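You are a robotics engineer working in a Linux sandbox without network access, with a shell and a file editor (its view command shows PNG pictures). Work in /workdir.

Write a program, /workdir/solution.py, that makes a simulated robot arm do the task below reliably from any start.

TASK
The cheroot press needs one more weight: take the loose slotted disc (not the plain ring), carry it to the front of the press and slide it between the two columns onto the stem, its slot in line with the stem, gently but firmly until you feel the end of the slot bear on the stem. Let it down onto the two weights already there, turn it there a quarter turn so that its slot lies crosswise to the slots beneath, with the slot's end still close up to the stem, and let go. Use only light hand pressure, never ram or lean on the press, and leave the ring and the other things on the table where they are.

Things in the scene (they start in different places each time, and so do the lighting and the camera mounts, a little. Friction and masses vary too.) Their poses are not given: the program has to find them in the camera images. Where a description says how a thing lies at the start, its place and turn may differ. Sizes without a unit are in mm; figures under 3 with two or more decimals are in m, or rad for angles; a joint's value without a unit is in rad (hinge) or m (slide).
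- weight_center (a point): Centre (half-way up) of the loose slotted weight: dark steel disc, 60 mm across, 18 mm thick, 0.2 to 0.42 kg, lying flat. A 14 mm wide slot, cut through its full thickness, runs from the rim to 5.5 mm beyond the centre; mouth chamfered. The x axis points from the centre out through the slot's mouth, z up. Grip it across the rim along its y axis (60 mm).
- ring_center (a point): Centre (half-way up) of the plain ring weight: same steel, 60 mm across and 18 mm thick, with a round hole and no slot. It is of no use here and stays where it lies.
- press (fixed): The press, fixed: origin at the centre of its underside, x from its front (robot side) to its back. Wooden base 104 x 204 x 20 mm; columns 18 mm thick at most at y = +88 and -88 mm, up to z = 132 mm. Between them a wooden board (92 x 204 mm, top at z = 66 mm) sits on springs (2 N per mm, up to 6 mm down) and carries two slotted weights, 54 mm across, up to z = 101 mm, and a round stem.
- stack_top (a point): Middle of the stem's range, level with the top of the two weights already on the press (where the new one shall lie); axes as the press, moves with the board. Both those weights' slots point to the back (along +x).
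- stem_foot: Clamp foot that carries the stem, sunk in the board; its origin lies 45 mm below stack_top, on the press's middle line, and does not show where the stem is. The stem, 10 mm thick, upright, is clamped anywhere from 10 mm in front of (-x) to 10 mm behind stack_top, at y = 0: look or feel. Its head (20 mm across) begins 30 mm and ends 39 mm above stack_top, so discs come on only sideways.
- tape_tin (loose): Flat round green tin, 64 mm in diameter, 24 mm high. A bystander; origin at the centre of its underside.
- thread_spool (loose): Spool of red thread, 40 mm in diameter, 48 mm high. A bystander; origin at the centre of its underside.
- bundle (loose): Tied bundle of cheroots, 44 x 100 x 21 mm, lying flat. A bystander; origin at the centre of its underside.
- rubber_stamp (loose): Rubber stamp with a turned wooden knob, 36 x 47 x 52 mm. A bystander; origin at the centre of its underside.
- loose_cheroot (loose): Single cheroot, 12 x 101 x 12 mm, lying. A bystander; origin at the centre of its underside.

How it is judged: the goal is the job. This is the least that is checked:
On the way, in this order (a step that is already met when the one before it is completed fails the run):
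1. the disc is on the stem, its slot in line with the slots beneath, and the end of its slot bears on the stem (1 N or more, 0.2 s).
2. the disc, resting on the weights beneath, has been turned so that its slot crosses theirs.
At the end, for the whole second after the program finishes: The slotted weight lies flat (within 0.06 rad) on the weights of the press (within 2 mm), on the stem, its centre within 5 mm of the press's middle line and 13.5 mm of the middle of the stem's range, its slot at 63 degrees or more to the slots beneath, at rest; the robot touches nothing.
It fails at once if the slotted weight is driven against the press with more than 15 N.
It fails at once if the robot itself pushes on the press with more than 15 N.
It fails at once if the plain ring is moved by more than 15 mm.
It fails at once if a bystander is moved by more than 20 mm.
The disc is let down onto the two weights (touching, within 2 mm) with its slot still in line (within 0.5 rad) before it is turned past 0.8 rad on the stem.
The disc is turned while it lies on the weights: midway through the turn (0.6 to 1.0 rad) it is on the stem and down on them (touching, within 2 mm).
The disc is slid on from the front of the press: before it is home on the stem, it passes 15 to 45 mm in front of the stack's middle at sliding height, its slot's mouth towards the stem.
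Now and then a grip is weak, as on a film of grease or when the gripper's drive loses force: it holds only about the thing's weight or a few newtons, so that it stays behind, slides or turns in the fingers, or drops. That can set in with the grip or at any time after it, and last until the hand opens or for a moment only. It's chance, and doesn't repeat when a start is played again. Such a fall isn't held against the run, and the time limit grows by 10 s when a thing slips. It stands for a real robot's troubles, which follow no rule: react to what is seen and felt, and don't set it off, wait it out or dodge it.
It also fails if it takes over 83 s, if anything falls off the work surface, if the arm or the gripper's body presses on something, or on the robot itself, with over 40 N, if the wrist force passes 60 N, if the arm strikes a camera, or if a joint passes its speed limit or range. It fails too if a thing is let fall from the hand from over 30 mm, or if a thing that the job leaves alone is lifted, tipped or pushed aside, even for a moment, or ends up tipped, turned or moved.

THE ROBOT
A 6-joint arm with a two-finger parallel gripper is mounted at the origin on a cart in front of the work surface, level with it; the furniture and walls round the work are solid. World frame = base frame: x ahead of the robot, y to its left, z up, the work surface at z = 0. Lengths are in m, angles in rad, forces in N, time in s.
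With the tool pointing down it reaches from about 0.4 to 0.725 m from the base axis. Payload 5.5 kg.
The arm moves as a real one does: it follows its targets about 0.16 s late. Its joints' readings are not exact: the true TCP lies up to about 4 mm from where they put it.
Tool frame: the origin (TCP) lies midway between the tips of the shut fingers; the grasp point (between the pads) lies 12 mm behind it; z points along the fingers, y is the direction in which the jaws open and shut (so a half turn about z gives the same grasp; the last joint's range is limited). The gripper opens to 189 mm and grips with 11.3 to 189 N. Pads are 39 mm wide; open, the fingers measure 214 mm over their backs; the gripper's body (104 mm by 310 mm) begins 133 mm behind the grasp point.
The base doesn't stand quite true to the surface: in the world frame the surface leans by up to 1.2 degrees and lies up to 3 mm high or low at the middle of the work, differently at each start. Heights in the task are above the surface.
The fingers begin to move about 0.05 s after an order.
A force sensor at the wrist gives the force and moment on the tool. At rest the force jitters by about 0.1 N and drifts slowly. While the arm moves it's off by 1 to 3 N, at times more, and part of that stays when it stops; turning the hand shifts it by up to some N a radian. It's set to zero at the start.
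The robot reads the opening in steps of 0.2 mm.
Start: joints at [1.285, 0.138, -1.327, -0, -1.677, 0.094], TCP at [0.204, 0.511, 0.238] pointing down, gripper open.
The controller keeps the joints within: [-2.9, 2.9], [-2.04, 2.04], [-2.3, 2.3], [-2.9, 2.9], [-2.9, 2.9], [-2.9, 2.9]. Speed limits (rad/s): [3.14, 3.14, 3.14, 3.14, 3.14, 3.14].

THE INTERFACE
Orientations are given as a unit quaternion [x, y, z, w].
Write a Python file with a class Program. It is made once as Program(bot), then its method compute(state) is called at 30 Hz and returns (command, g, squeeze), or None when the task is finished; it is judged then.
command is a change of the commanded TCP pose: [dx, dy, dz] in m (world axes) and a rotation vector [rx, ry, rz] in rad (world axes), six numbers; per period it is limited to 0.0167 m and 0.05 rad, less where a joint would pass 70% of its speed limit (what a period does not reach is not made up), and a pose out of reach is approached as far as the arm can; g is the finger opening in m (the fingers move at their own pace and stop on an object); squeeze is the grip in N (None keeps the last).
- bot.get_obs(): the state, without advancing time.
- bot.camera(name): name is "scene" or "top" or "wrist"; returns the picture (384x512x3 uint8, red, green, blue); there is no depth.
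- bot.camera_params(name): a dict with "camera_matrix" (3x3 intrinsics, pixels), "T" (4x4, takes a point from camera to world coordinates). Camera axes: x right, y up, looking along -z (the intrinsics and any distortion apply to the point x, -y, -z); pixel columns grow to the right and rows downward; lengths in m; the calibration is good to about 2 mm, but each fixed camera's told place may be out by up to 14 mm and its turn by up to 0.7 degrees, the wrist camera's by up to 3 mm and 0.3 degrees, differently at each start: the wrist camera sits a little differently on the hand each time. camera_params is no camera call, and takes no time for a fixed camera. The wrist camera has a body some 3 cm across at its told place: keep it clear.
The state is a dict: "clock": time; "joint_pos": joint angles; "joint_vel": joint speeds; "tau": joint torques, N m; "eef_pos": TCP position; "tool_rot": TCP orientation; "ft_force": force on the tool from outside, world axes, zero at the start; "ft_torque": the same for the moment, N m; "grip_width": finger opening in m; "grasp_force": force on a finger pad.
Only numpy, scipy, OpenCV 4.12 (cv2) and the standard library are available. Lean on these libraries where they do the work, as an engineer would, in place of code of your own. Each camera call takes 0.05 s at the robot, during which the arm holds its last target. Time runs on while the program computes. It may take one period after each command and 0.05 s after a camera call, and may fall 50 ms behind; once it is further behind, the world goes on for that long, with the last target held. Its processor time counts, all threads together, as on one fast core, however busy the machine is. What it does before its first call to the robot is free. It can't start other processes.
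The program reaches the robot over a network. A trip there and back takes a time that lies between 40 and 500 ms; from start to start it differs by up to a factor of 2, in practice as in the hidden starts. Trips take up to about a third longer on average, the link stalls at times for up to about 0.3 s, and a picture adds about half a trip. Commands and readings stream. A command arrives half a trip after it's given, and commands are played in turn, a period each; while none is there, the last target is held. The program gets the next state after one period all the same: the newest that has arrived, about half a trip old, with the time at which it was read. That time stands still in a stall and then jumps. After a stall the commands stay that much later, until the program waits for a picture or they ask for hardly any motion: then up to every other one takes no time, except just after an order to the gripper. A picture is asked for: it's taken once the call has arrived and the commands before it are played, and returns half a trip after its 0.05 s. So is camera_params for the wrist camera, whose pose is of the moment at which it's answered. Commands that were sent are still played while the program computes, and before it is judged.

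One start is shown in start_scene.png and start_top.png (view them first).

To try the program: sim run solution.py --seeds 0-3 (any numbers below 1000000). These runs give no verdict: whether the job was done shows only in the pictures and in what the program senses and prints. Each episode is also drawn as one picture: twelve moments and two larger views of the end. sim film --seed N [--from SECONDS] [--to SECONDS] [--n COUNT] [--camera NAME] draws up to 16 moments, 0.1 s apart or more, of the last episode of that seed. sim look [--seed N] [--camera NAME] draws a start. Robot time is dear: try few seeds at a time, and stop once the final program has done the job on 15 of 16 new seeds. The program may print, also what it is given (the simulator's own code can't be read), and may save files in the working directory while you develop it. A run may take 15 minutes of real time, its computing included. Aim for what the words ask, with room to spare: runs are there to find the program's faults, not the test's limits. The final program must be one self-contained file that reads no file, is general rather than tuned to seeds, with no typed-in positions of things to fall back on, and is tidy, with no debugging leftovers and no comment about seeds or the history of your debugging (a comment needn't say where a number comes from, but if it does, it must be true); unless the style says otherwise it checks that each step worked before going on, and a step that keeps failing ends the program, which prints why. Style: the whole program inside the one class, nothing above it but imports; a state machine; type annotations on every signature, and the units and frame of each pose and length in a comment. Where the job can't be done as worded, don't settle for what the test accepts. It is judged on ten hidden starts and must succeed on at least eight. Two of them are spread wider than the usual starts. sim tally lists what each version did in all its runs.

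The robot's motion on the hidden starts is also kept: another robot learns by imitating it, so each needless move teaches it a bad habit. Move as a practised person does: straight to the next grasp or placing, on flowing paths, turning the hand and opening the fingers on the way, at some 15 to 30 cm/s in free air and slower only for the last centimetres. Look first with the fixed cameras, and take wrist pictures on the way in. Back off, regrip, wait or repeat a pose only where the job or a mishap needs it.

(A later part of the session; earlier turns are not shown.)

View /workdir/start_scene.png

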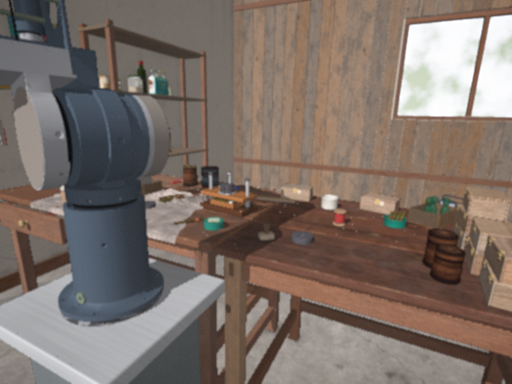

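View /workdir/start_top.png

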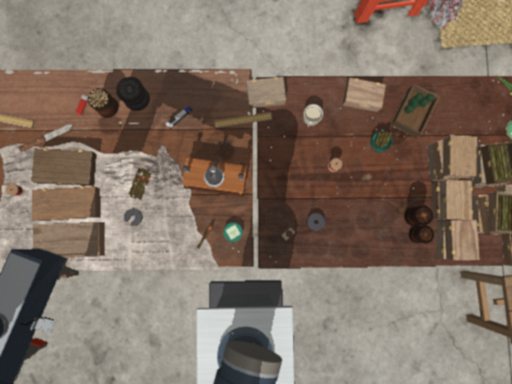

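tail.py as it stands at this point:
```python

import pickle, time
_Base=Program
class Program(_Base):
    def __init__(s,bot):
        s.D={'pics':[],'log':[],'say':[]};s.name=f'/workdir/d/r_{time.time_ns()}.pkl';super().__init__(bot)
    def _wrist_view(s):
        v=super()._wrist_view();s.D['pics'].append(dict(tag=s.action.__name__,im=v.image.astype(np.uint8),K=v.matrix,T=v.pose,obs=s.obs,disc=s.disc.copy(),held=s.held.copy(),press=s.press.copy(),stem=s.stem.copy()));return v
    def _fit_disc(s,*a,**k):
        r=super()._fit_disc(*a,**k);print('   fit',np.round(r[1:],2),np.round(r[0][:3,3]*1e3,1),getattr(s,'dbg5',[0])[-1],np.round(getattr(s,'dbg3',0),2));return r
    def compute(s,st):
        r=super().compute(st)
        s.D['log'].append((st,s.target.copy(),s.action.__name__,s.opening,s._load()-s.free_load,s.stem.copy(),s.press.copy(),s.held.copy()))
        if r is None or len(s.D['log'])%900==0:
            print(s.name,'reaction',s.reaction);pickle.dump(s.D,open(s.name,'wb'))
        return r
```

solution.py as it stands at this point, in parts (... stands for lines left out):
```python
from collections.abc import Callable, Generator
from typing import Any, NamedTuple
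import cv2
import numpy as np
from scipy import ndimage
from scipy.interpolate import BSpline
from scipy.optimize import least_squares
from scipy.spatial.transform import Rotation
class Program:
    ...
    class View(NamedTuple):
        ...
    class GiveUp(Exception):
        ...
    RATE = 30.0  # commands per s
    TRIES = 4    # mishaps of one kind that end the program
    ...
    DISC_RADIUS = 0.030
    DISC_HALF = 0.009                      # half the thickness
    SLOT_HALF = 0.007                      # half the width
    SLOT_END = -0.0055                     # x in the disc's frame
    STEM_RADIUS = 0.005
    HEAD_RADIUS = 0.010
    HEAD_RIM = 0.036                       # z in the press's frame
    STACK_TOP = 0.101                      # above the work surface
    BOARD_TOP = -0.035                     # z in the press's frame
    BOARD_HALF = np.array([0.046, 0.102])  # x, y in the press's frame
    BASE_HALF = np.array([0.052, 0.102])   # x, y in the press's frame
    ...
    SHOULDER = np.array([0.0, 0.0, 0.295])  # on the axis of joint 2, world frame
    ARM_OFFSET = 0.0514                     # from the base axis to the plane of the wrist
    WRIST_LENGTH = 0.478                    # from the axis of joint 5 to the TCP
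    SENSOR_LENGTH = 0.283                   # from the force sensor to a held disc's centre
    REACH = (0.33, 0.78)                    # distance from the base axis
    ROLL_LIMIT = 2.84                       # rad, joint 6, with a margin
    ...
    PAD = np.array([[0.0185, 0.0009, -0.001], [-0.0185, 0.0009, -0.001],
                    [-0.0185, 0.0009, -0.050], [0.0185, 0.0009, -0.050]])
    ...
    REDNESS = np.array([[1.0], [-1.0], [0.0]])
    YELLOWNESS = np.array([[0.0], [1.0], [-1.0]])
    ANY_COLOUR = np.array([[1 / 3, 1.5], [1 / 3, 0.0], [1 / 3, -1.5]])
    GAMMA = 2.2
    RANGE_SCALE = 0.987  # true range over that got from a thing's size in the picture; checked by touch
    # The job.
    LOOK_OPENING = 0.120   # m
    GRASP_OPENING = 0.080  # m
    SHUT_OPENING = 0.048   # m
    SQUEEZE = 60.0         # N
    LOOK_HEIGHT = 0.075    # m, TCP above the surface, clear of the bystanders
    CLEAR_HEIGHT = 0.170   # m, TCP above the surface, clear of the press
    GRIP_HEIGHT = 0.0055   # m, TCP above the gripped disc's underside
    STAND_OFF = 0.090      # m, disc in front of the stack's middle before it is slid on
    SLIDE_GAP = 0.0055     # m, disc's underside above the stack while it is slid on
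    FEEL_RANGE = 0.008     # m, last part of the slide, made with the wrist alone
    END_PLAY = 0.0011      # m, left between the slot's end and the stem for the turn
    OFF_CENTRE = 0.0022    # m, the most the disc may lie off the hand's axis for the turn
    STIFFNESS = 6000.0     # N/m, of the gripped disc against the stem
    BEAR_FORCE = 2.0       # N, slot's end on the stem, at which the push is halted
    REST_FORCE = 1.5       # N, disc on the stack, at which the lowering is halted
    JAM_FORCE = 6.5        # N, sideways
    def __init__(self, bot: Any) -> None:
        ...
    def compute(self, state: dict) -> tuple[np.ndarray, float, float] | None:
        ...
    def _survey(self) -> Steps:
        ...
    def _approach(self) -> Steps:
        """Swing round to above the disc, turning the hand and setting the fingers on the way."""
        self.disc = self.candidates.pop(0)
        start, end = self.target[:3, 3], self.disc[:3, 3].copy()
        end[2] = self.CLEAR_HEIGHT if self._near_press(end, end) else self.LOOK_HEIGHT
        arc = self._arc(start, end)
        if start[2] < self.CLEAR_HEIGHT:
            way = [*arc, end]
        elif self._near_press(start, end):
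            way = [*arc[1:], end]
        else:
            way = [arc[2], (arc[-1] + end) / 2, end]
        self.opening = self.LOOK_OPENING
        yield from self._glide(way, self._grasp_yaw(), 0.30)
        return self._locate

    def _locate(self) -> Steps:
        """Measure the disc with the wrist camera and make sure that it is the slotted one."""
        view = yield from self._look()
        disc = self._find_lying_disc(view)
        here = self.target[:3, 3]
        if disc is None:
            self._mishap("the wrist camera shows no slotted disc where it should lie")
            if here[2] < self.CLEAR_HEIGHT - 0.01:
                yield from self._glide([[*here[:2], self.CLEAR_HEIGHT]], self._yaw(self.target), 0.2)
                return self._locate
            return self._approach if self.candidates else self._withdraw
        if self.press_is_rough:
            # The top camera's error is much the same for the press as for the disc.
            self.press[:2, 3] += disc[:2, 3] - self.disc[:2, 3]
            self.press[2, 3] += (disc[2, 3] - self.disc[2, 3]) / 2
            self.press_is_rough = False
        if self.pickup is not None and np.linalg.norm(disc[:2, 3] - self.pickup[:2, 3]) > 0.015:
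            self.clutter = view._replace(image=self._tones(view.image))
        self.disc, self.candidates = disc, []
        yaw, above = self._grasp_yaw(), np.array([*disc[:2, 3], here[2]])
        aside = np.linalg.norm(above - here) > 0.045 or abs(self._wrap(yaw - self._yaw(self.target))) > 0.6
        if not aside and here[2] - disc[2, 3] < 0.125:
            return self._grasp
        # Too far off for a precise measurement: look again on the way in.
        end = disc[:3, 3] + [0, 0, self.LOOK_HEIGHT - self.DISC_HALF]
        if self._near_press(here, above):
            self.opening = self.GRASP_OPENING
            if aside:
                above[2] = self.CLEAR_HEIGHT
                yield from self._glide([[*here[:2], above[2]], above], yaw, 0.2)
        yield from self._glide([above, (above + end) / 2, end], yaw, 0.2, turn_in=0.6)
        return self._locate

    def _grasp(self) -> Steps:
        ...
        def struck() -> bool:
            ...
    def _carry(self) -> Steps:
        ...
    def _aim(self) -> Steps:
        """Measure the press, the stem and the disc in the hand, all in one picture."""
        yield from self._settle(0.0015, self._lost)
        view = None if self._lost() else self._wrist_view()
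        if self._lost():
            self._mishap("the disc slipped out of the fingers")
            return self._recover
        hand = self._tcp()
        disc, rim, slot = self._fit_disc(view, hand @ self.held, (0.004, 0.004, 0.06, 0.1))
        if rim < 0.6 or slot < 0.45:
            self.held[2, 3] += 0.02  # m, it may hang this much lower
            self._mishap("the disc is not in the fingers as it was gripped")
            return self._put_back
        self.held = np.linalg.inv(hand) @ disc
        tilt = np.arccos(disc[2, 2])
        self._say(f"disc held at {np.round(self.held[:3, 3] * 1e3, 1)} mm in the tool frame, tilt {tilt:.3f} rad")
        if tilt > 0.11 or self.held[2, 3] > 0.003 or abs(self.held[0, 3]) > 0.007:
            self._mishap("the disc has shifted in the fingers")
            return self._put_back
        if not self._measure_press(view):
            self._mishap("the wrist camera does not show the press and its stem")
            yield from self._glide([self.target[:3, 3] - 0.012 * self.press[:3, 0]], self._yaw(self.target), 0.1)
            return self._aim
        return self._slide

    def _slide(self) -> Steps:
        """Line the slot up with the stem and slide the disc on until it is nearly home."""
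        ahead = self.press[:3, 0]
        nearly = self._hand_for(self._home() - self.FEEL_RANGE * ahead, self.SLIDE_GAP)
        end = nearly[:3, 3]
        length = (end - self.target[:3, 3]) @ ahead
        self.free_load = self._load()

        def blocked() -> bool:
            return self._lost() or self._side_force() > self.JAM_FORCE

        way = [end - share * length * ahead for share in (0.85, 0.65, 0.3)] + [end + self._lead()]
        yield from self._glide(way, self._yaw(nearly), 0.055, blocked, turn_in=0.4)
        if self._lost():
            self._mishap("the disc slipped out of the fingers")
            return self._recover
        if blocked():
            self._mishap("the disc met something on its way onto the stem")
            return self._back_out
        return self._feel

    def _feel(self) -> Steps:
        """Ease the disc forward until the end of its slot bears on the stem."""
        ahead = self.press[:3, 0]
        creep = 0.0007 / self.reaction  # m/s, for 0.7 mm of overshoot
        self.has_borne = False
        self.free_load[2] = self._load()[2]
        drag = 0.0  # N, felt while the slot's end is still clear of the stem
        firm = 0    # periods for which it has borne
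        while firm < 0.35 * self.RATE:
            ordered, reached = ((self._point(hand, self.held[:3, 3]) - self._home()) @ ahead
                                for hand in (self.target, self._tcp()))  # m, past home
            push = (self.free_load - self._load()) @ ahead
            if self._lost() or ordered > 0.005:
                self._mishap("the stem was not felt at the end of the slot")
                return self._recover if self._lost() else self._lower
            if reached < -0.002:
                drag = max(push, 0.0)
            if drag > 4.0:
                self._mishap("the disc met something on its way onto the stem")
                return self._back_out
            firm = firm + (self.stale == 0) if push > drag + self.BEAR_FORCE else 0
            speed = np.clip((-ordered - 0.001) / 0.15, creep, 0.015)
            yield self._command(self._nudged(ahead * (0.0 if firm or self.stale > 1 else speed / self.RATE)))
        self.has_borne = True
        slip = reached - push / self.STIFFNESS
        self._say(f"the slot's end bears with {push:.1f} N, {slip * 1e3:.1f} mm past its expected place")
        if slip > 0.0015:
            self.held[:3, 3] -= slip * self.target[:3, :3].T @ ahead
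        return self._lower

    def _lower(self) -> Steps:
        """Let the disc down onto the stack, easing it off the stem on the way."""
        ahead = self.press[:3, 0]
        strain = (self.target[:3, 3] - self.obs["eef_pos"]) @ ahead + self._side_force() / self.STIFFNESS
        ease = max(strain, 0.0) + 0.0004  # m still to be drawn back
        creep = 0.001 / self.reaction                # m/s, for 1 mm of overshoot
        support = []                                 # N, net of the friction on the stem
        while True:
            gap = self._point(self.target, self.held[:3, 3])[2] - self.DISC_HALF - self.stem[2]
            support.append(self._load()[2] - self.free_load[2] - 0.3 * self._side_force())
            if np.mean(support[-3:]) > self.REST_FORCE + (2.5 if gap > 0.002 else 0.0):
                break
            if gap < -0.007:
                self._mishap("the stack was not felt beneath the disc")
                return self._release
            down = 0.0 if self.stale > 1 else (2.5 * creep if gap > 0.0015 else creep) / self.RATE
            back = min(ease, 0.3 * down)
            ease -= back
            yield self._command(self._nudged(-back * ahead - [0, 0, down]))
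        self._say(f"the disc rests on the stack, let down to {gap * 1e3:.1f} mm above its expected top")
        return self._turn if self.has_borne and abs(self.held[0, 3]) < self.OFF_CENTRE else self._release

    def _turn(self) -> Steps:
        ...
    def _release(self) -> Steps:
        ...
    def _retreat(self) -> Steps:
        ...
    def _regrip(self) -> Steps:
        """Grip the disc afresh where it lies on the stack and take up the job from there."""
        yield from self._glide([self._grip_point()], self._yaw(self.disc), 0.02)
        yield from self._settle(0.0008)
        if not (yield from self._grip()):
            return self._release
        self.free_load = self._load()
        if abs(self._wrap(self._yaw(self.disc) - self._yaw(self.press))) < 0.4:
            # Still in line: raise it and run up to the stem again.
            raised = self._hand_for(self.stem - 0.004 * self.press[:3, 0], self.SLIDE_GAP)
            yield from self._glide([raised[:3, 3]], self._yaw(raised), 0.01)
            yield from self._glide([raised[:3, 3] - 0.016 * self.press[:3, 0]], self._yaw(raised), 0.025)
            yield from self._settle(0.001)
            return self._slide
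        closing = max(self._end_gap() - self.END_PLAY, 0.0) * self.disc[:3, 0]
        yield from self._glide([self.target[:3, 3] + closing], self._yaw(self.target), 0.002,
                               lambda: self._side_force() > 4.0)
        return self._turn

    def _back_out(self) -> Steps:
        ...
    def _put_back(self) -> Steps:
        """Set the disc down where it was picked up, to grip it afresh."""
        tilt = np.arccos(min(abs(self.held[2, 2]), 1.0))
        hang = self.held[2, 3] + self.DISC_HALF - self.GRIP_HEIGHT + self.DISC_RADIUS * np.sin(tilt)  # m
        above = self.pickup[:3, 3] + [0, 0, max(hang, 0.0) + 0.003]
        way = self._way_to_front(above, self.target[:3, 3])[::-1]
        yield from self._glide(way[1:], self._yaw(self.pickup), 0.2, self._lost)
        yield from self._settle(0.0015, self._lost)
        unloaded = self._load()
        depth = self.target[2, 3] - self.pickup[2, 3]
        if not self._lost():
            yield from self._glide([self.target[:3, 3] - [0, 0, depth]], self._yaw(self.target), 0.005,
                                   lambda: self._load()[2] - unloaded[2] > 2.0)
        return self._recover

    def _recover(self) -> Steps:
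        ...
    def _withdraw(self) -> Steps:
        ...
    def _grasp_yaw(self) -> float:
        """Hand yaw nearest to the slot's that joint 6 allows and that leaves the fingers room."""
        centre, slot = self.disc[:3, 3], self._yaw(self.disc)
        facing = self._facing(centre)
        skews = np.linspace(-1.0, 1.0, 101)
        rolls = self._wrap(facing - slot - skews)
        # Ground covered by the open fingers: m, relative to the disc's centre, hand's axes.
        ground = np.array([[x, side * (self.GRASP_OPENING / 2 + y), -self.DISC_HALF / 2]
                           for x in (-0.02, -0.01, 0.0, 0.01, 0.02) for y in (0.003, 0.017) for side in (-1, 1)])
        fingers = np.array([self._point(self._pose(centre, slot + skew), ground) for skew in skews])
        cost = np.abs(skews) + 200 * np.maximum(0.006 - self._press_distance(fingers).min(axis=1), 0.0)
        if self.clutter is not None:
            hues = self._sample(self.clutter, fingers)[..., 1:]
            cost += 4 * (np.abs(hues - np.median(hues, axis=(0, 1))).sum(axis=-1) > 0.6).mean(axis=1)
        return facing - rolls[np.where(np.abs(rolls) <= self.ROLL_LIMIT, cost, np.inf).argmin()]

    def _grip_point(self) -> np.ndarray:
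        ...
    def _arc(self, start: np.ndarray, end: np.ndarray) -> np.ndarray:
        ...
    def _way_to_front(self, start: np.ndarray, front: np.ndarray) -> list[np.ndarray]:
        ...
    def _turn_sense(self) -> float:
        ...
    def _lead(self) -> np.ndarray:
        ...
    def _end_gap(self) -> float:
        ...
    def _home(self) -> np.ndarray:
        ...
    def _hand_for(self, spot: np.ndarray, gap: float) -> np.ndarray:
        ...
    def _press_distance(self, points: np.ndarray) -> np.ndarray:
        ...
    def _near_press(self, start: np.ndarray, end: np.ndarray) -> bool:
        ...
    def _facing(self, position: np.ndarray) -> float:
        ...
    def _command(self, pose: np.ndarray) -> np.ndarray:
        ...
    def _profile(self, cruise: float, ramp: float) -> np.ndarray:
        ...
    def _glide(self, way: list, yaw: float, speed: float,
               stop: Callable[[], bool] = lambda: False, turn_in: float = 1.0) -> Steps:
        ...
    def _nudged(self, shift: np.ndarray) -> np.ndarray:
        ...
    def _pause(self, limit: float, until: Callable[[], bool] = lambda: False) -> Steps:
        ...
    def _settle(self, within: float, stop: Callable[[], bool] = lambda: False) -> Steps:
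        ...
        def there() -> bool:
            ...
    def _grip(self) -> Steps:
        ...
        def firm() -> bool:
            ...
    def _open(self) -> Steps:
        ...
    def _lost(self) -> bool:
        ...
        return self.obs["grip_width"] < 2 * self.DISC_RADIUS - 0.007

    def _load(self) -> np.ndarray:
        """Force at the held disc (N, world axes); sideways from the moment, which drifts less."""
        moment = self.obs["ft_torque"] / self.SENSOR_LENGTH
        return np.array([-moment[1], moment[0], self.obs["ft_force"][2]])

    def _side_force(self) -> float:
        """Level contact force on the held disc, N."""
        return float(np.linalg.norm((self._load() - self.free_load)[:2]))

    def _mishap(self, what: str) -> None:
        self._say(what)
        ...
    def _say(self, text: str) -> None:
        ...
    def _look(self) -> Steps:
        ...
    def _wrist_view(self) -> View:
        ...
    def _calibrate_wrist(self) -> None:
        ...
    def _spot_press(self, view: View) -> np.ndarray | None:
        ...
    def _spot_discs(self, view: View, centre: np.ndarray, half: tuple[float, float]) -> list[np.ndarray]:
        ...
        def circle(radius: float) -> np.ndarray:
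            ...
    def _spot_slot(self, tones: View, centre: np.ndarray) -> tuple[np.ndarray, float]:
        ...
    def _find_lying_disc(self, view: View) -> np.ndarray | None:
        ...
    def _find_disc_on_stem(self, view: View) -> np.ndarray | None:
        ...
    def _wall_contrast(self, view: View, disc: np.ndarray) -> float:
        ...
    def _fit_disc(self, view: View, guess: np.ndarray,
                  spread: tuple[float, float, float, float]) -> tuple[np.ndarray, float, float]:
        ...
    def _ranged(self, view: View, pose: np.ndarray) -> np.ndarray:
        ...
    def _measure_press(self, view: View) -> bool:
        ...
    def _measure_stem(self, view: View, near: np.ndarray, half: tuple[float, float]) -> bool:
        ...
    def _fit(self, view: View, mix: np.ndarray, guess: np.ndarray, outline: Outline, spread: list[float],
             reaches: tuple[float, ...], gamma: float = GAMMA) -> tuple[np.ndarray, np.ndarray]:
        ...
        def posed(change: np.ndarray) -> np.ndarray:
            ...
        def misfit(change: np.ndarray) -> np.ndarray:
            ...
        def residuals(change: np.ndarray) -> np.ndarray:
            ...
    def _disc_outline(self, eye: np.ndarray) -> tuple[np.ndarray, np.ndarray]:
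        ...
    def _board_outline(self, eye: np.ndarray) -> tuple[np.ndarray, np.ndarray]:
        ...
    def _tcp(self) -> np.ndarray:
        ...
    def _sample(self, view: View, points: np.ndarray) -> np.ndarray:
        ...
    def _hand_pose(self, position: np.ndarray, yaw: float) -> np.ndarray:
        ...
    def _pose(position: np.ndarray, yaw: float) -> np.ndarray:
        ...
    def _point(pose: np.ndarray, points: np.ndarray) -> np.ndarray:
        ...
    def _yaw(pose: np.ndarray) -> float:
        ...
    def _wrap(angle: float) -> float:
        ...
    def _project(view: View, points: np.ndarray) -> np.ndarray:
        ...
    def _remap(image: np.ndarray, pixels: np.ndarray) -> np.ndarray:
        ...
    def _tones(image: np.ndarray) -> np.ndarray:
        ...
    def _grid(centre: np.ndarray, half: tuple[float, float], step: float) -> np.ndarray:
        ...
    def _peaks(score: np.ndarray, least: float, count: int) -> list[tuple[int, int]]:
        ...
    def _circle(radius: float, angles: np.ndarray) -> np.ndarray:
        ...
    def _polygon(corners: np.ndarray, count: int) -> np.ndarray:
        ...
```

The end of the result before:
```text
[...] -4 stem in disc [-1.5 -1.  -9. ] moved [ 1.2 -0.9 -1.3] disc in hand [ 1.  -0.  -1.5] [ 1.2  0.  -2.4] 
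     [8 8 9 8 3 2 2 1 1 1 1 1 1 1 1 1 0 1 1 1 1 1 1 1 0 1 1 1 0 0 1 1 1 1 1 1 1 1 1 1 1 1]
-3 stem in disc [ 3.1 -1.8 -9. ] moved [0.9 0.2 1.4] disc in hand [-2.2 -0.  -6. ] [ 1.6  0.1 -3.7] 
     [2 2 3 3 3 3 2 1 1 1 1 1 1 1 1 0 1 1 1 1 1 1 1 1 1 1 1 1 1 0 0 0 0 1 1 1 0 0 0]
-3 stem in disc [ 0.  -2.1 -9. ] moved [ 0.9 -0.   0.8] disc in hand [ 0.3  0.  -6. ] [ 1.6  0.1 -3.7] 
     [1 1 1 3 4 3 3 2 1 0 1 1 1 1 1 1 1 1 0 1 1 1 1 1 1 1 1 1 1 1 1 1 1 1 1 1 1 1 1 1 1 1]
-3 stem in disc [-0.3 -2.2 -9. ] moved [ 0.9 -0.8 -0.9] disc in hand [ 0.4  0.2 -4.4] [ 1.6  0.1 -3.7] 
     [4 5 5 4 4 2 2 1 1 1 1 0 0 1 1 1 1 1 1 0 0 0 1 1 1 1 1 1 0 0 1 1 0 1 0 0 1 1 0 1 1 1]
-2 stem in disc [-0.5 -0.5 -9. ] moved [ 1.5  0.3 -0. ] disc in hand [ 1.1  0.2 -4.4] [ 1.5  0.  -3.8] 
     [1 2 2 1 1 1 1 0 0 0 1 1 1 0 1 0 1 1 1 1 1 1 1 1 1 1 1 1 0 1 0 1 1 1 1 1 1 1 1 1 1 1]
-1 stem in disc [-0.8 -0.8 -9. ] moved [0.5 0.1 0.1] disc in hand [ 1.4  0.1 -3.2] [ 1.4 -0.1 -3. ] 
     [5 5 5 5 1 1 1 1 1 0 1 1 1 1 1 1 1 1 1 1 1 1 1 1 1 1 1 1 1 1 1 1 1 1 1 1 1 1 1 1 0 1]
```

```bash
cd /workdir; cat solution.py tail.py > dbg.py; sim run dbg.py --seeds 4,9,22,34 | grep -v drawn;  python3 an.py 4
```

View /workdir/p.png

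```text
seed 4: ran (19.84 s, 0.17 s of it while the program computed)
  peaks (forces smoothed over 0.04 s; joint_speed as a share of its limit): {'wrist_N': 6.0, 'joint_speed': 0.35}
  printed:
       fit [0.96 1.  ] [ 456.1 -300.2   12.6] -0.03 []
       fit [0.96 0.9 ] [472.4 -40.9 120.1] 0.14 []
     10.1 s: disc held at [ 0.5  0.1 -3.4] mm in the tool frame, tilt 0.032 rad
     13.9 s: the slot's end bears with 5.2 N, -0.3 mm past its expected place
     15.1 s: the disc rests on the stack, let down to -1.2 mm above its expected top
       fit [0.85 0.8 ] [567.9 -58.5 110.1] 0.06 [0.84 0.91]
     17.6 s: the slot lies at 90 deg to those beneath, its end -0.1 mm from the stem
     18.4 s: done
    /workdir/d/r_1799218868039045324.pkl reaction 0.28
seed 9: ran (19.52 s, 0.13 s of it while the program computed)
  peaks (forces smoothed over 0.04 s; joint_speed as a share of its limit): {'wrist_N': 7.16, 'joint_speed': 0.46}
  printed:
       fit [1. 1.] [352.3 402.7   9. ] 0.35 []
       fit [0.88 0.8 ] [603.3 -71.3 114.8] 0.08 []
      9.3 s: disc held at [-0.7  0.1  0.1] mm in the tool frame, tilt 0.035 rad
     13.2 s: the slot's end bears with 5.9 N, -0.7 mm past its expected place
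     14.7 s: the disc rests on the stack, let down to -2.4 mm above its expected top
       fit [0.77 0.65] [707.2 -57.5 107.7] 0.58 [0.78 0.97]
     17.2 s: the slot lies at 90 deg to those beneath, its end -0.5 mm from the stem
     18.1 s: done
    /workdir/d/r_1799218868188885571.pkl reaction 0.28
seed 22: ran (20.51 s, 0.22 s of it while the program computed)
  peaks (forces smoothed over 0.04 s; joint_speed as a share of its limit): {'wrist_N': 8.68, 'joint_speed': 0.35}
  printed:
       fit [0.98 1.  ] [425.5 206.    6.4] 0.33 []
      5.0 s: the disc slipped out of the fingers
       fit [1. 1.] [423.1 204.    7.5] 0.33 []
       fit [1. 1.] [586.9  22.  115.4] 0.09 []
     10.2 s: disc held at [-0.1 -0.  -1.7] mm in the tool frame, tilt 0.063 rad
     14.3 s: the slot's end bears with 5.6 N, 0.2 mm past its expected place
     15.9 s: the disc rests on the stack, let down to -3.0 mm above its expected top
       fit [0.9 0.7] [684.6  30.7 105.1] 0.09 [0.73 0.88]
     18.3 s: the slot lies at 90 deg to those beneath, its end 0.4 mm from the stem
     19.1 s: done
    /workdir/d/r_1799218867999044345.pkl reaction 0.28
seed 34: ran (19.5 s, 0.17 s of it while the program computed)
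  peaks (forces smoothed over 0.04 s; joint_speed as a share of its limit): {'wrist_N': 6.17, 'joint_speed': 0.42}
  printed:
       fit [1.   0.95] [489.4 314.2   8.2] 0.15 []
       fit [1.  0.9] [489.9 314.7   6.8] 0.19 []
       fit [1.   0.85] [471.3 151.8 118.1] 0.31 []
      8.8 s: disc held at [ 0.9  0.  -3.7] mm in the tool frame, tilt 0.042 rad
     13.0 s: the slot's end bears with 5.7 N, 0.4 mm past its expected place
     14.6 s: the disc rests on the stack, let down to -2.5 mm above its expected top
       fit [0.9  0.55] [567.6 149.4 106.4] 0.23 [0.92 0.81]
     17.2 s: the slot lies at 89 deg to those beneath, its end 0.2 mm from the stem
     18.1 s: done
    /workdir/d/r_1799218867888348306.pkl reaction 0.28
4 run
[('_approach', 0.0), ('_locate', 3.0), ('_grasp', 5.0), ('_carry', 6.6), ('_aim', 8.2), ('_slide', 8.6), ('_feel', 10.9), ('_lower', 13.0), ('_turn', 14.6), ('_release', 16.5), ('_retreat', 16.9)]
[('_approach', 0.0), ('_locate', 2.4), ('_grasp', 2.8), ('_carry', 4.4), ('_recover', 5.0), ('_locate', 5.6), ('_grasp', 6.2), ('_carry', 8.1), ('_aim', 9.7), ('_slide', 10.0), ('_feel', 12.2), ('_lower', 14.3), ('_turn', 15.9), ('_release', 17.9), ('_retreat', 18.1)]
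[('_approach', 0.0), ('_locate', 4.4), ('_grasp', 5.0), ('_carry', 6.7), ('_aim', 9.4), ('_slide', 9.8), ('_feel', 12.1), ('_lower', 13.9), ('_turn', 15.1), ('_release', 17.1), ('_retreat', 17.3)]
[('_approach', 0.0), ('_locate', 2.9), ('_grasp', 3.6), ('_carry', 5.4), ('_aim', 8.5), ('_slide', 9.0), ('_feel', 11.5), ('_lower', 13.2), ('_turn', 14.7), ('_release', 16.7), ('_retreat', 17.0)]
```

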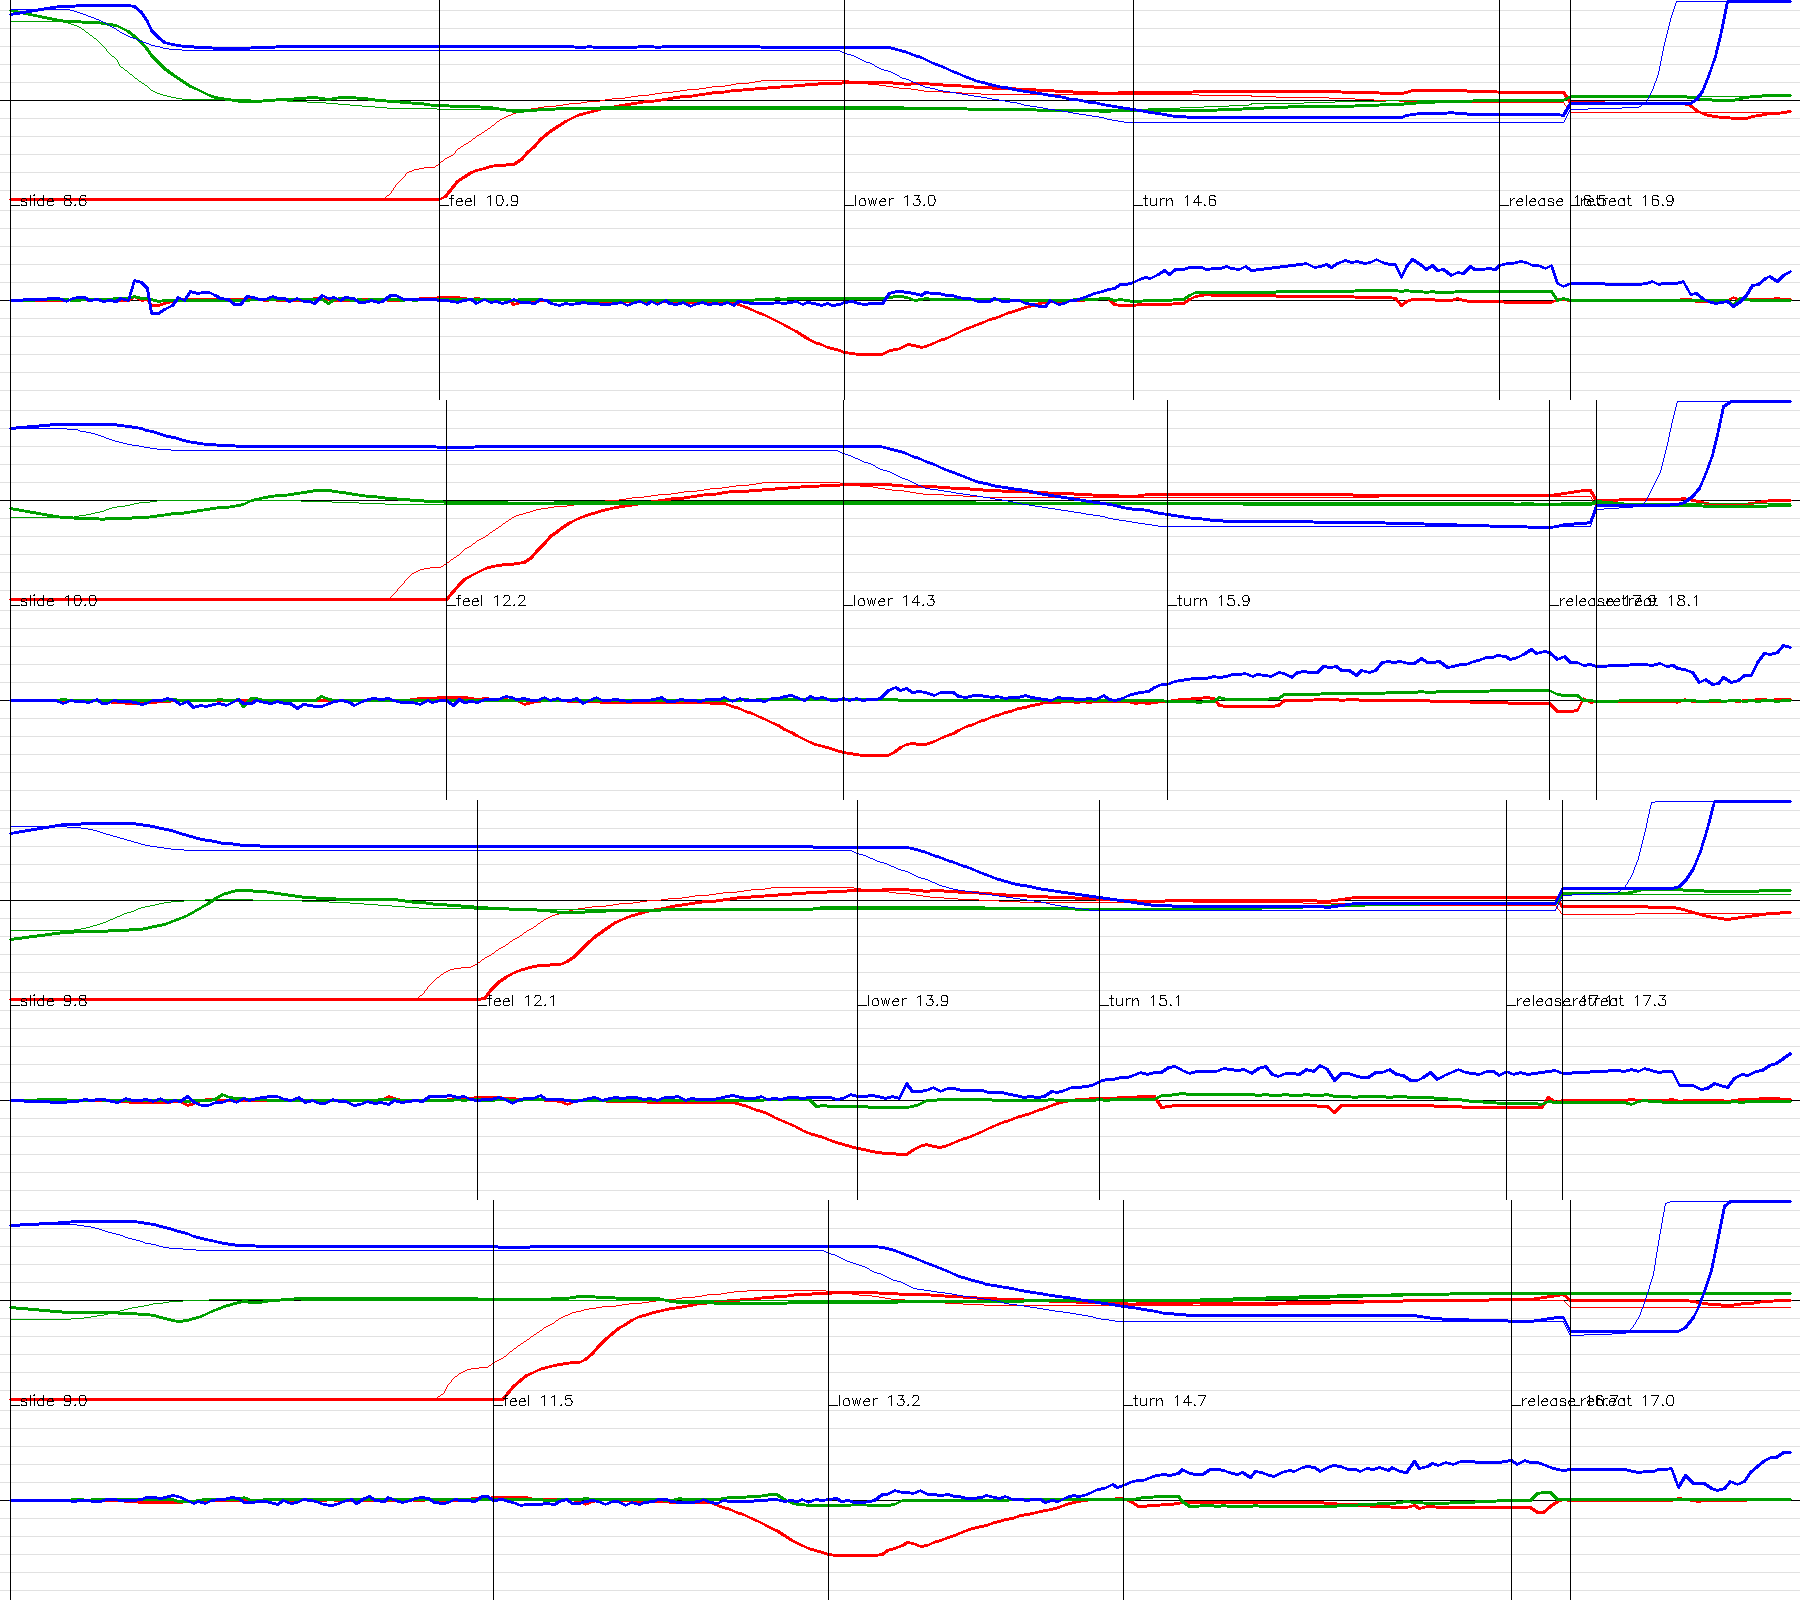

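```bash
cd /workdir; python3 - <<'E'
import re
s=open('/workdir/solution.py').read()
def rep(a,b):
    global s
    assert a in s,a
    s=s.replace(a,b)
s=''.join(l for l in s.splitlines(True) if 'self.dbg' not in l)
rep("GRIP_HEIGHT = 0.0055 ","GRIP_HEIGHT = 0.005  ")
rep("    STAND_OFF =","    SKEW_LIMIT = 0.6       # rad, of the grip from the disc's y axis, for the fingers to pass the stem\n    STAND_OFF =")
rep("skews = np.linspace(-1.0, 1.0, 101)","skews = np.linspace(-1.0, 1.0, 101) * (0.5 if self.clutter is None else 1.1)")
rep('''        cost = np.abs(skews) + 200 * np.maximum(0.006 - self._press_distance(fingers).min(axis=1), 0.0)
''','''        cost = (np.abs(skews) + 0.1 * np.abs(rolls - self.obs["joint_pos"][5])
                + 200 * np.maximum(0.006 - self._press_distance(fingers).min(axis=1), 0.0))
''')
rep('''        if self.pickup is not None and np.linalg.norm(disc[:2, 3] - self.pickup[:2, 3]) > 0.015:
            self.clutter = view._replace(image=self._tones(view.image))
''','''        strayed = self.pickup is not None and np.linalg.norm(disc[:2, 3] - self.pickup[:2, 3]) > 0.015
        self.clutter = view._replace(image=self._tones(view.image)) if strayed else None
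''')
rep('''        if tilt > 0.11 or self.held[2, 3] > 0.003 or abs(self.held[0, 3]) > 0.007:
            self._mishap("the disc has shifted in the fingers")''','''        shifted = tilt > 0.11 or self.held[2, 3] > 0.004 or abs(self.held[0, 3]) > 0.007
        if shifted or abs(self._yaw(self.held)) > self.SKEW_LIMIT:
            self._mishap("the disc sits badly in the fingers")''')
rep("self.CLEAR_HEIGHT if self._near_press(end, end) else","self.CLEAR_HEIGHT if self.mishaps or self._near_press(end, end) else")
rep('''        if not (yield from self._grip()):
            return self._release
        self.free_load = self._load()
''','''        self.free_load = self._load()
        if not (yield from self._grip()):
            return self._release
''')
rep('''            return self._lost() or self._side_force() > self.JAM_FORCE
''','''            return self._lost() or self._push() > 3.0 or self._side_force() > self.JAM_FORCE
''')
rep("push = (self.free_load - self._load()) @ ahead","push = self._push()")
rep("    def _side_force(",'''    def _push(self) -> float:
        """Force with which the held disc presses towards the back of the press, N."""
        return float((self.free_load - self._load()) @ self.press[:3, 0])

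    def _side_force(''')
rep('''let down to {gap * 1e3:.1f} mm above its expected top''','''let down {-gap * 1e3:.1f} mm below its expected top''')
rep('''        yield from self._settle(0.0015, self._lost)
        view = None if self._lost() else self._wrist_view()
''','''        view = None if self._lost() else (yield from self._look())
''')
open('/workdir/solution.py','w').write(s)
s=open('tail.py').read()
s=s.replace(",getattr(s,'dbg5',[0])[-1],np.round(getattr(s,'dbg3',0),2))",")")
open('tail.py','w').write(s)
E
cat > fA.py <<'E'
_B2=Program
class Program(_B2):
    done=set()
    def once(s,k):
        if k in s.done: return False
        s.done.add(k);print('   INJECT',k);return True
    def _aim(s):
        r=yield from super()._aim()
        return s._put_back if s.once('putback') else r
    def _find_lying_disc(s,v):
        if 'putback' in s.done and (s.once('blind1') or s.once('blind2')): return None
        return super()._find_lying_disc(v)
    def _slide(s):
        r=yield from super()._slide()
        return s._back_out if s.once('backout') else r
    def _lower(s):
        r=yield from super()._lower()
        if s.once('notborne'): s.has_borne=False;return s._release
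        return r
    def compute(s,st):
        r=super().compute(st)
        if r is not None and s.action.__name__=='_turn' and 'slipped' not in s.done:
            s.n=getattr(s,'n',0)+1
            if s.n>22: r=(r[0],.066,r[2])
        if s.action.__name__=='_release' and getattr(s,'n',0): s.done.add('slipped')
        return r
E
cat > fB.py <<'E'
_B2=Program
class Program(_B2):
    def compute(s,st):
        r=super().compute(st)
        if s.action.__name__==STATE: s.n=getattr(s,'n',0)+1
        if r is not None and N<getattr(s,'n',0)<=N+3: r=(r[0],.066,r[2])
        return r
E
cat solution.py tail.py fA.py > dbgA.py; (cat solution.py tail.py fB.py; echo "STATE='_carry';N=42") > dbgB.py;  (cat solution.py tail.py fB.py; echo "STATE='_slide';N=1") > dbgC.py; sim run dbgA.py --seeds 10; python3 an.py 1; sim run dbgB.py --seeds 11;sim run dbgC.py --seeds 13
```

View /workdir/p.png

```text
seed 10: ran (65.33 s, 0.31 s of it while the program computed)
  peaks (forces smoothed over 0.04 s; joint_speed as a share of its limit): {'wrist_N': 6.04, 'joint_speed': 0.4}
  printed:
       fit [0.98 0.85] [ 367.7 -336.3    6.1]
       fit [1.   0.95] [496.  -29.9 121.6]
      9.3 s: disc held at [ 2.2  0.  -8.8] mm in the tool frame, tilt 0.043 rad
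       INJECT putback
       INJECT blind1
     14.9 s: the wrist camera shows no slotted disc where it should lie
       INJECT blind2
     16.2 s: the wrist camera shows no slotted disc where it should lie
       fit [0.96 1.  ] [ 367.4 -335.7    5.7]
       fit [1.   0.95] [ 367.5 -335.7    5.4]
       fit [1. 1.] [497.4 -35.2 123.8]
     30.5 s: disc held at [ 2.2  0.1 -9.2] mm in the tool frame, tilt 0.024 rad
       INJECT backout
    /workdir/d/r_1799218954177828285.pkl reaction 0.28
       fit [0.98 1.  ] [497.7 -35.3 116.5]
     35.4 s: disc held at [ 2.2  0.1 -9.2] mm in the tool frame, tilt 0.018 rad
     39.5 s: the slot's end bears with 5.9 N, 0.5 mm past its expected place
     40.5 s: the disc rests on the stack, let down 0.4 mm below its expected top
       INJECT notborne
       fit [0.71 0.9 ] [587.5 -51.9 109.5]
     41.0 s: the slot lies at 0 deg to those beneath, its end -0.6 mm from the stem
     41.0 s: the disc is on the stem but not yet close up and crosswise
     47.5 s: the slot's end bears with 2.6 N, 2.1 mm past its expected place
     48.0 s: the disc rests on the stack, let down -1.2 mm below its expected top
       fit [0.88 0.95] [585.3 -51.1 105.7]
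     48.5 s: the slot lies at 0 deg to those beneath, its end 0.0 mm from the stem
     48.5 s: the disc is on the stem but not yet close up and crosswise
     54.8 s: the slot's end bears with 5.8 N, -0.2 mm past its expected place
     55.9 s: the disc rests on the stack, let down 0.8 mm below its expected top
       fit [0.77 0.25] [586.4 -51.3 108.3]
     58.3 s: the slot lies at 26 deg to those beneath, its end 0.6 mm from the stem
     58.3 s: the disc is on the stem but not yet close up and crosswise
       fit [0.85 0.6 ] [586.6 -50.4 110.4]
     63.0 s: the slot lies at 90 deg to those beneath, its end -0.1 mm from the stem
    /workdir/d/r_1799218954177828285.pkl reaction 0.28
     63.9 s: done
    /workdir/d/r_1799218954177828285.pkl reaction 0.28
seed 10 drawn, picture: /workdir/pics/film_15_10.png
1 run
[('_approach', 0.0), ('_locate', 4.1), ('_grasp', 4.6), ('_carry', 6.2), ('_aim', 8.6), ('_put_back', 9.1), ('_recover', 13.3), ('_locate', 14.4), ('_withdraw', 16.0), ('_approach', 20.0), ('_locate', 23.8), ('_grasp', 25.8), ('_carry', 27.4), ('_aim', 29.8), ('_slide', 30.2), ('_back_out', 32.4), ('_aim', 34.9), ('_slide', 35.1), ('_feel', 37.2), ('_lower', 39.5), ('_release', 40.5), ('_regrip', 40.7), ('_slide', 44.4), ('_feel', 45.0), ('_lower', 47.5), ('_release', 48.0), ('_regrip', 48.2), ('_slide', 52.2), ('_feel', 52.9), ('_lower', 54.8), ('_turn', 55.9), ('_release', 57.8), ('_regrip', 58.0), ('_turn', 61.0), ('_release', 62.5), ('_retreat', 62.8)]
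seed 11: ran (23.34 s, 0.21 s of it while the program computed)
  peaks (forces smoothed over 0.04 s; joint_speed as a share of its limit): {'wrist_N': 7.17, 'joint_speed': 0.35}
  printed:
       fit [1. 1.] [ 378.7 -255.2   10.3]
      7.8 s: the disc slipped out of the fingers
       fit [1. 1.] [414.1 -47.4   9.8]
       fit [0.83 1.  ] [414.7 -47.2   7.9]
       fit [0.9  0.95] [412.5  -5.8 115.2]
     13.2 s: disc held at [-0.6  0.2 -0.7] mm in the tool frame, tilt 0.013 rad
     17.2 s: the slot's end bears with 5.2 N, 0.4 mm past its expected place
     18.8 s: the disc rests on the stack, let down 2.7 mm below its expected top
       fit [0.88 0.65] [499.3 -26.9 105.7]
     21.2 s: the slot lies at 90 deg to those beneath, its end 0.1 mm from the stem
     22.0 s: done
    /workdir/d/r_1799219010897343244.pkl reaction 0.28
seed 11 drawn, picture: /workdir/pics/film_16_11.png
1 run
seed 13: stopped at 14.32 s: the force at the wrist passed 60 N (14.32 s, 0.15 s of it while the program computed)
  peaks (forces smoothed over 0.04 s; joint_speed as a share of its limit): {'wrist_N': 73.51, 'joint_speed': 0.38}
  printed:
       fit [1. 1.] [ 453.9 -203.1    9.2]
       fit [0.92 1.  ] [424.   41.1 118.3]
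      8.4 s: disc held at [ 0.6 -0.  -4. ] mm in the tool frame, tilt 0.041 rad
      8.8 s: the disc slipped out of the fingers
       fit [0.92 1.  ] [428.4  11.3  11. ]
       fit [1. 1.] [429.6  12.    9.3]
     14.2 s: the fingers met something on the way down
seed 13 drawn, picture: /workdir/pics/film_17_13.png
1 run
```

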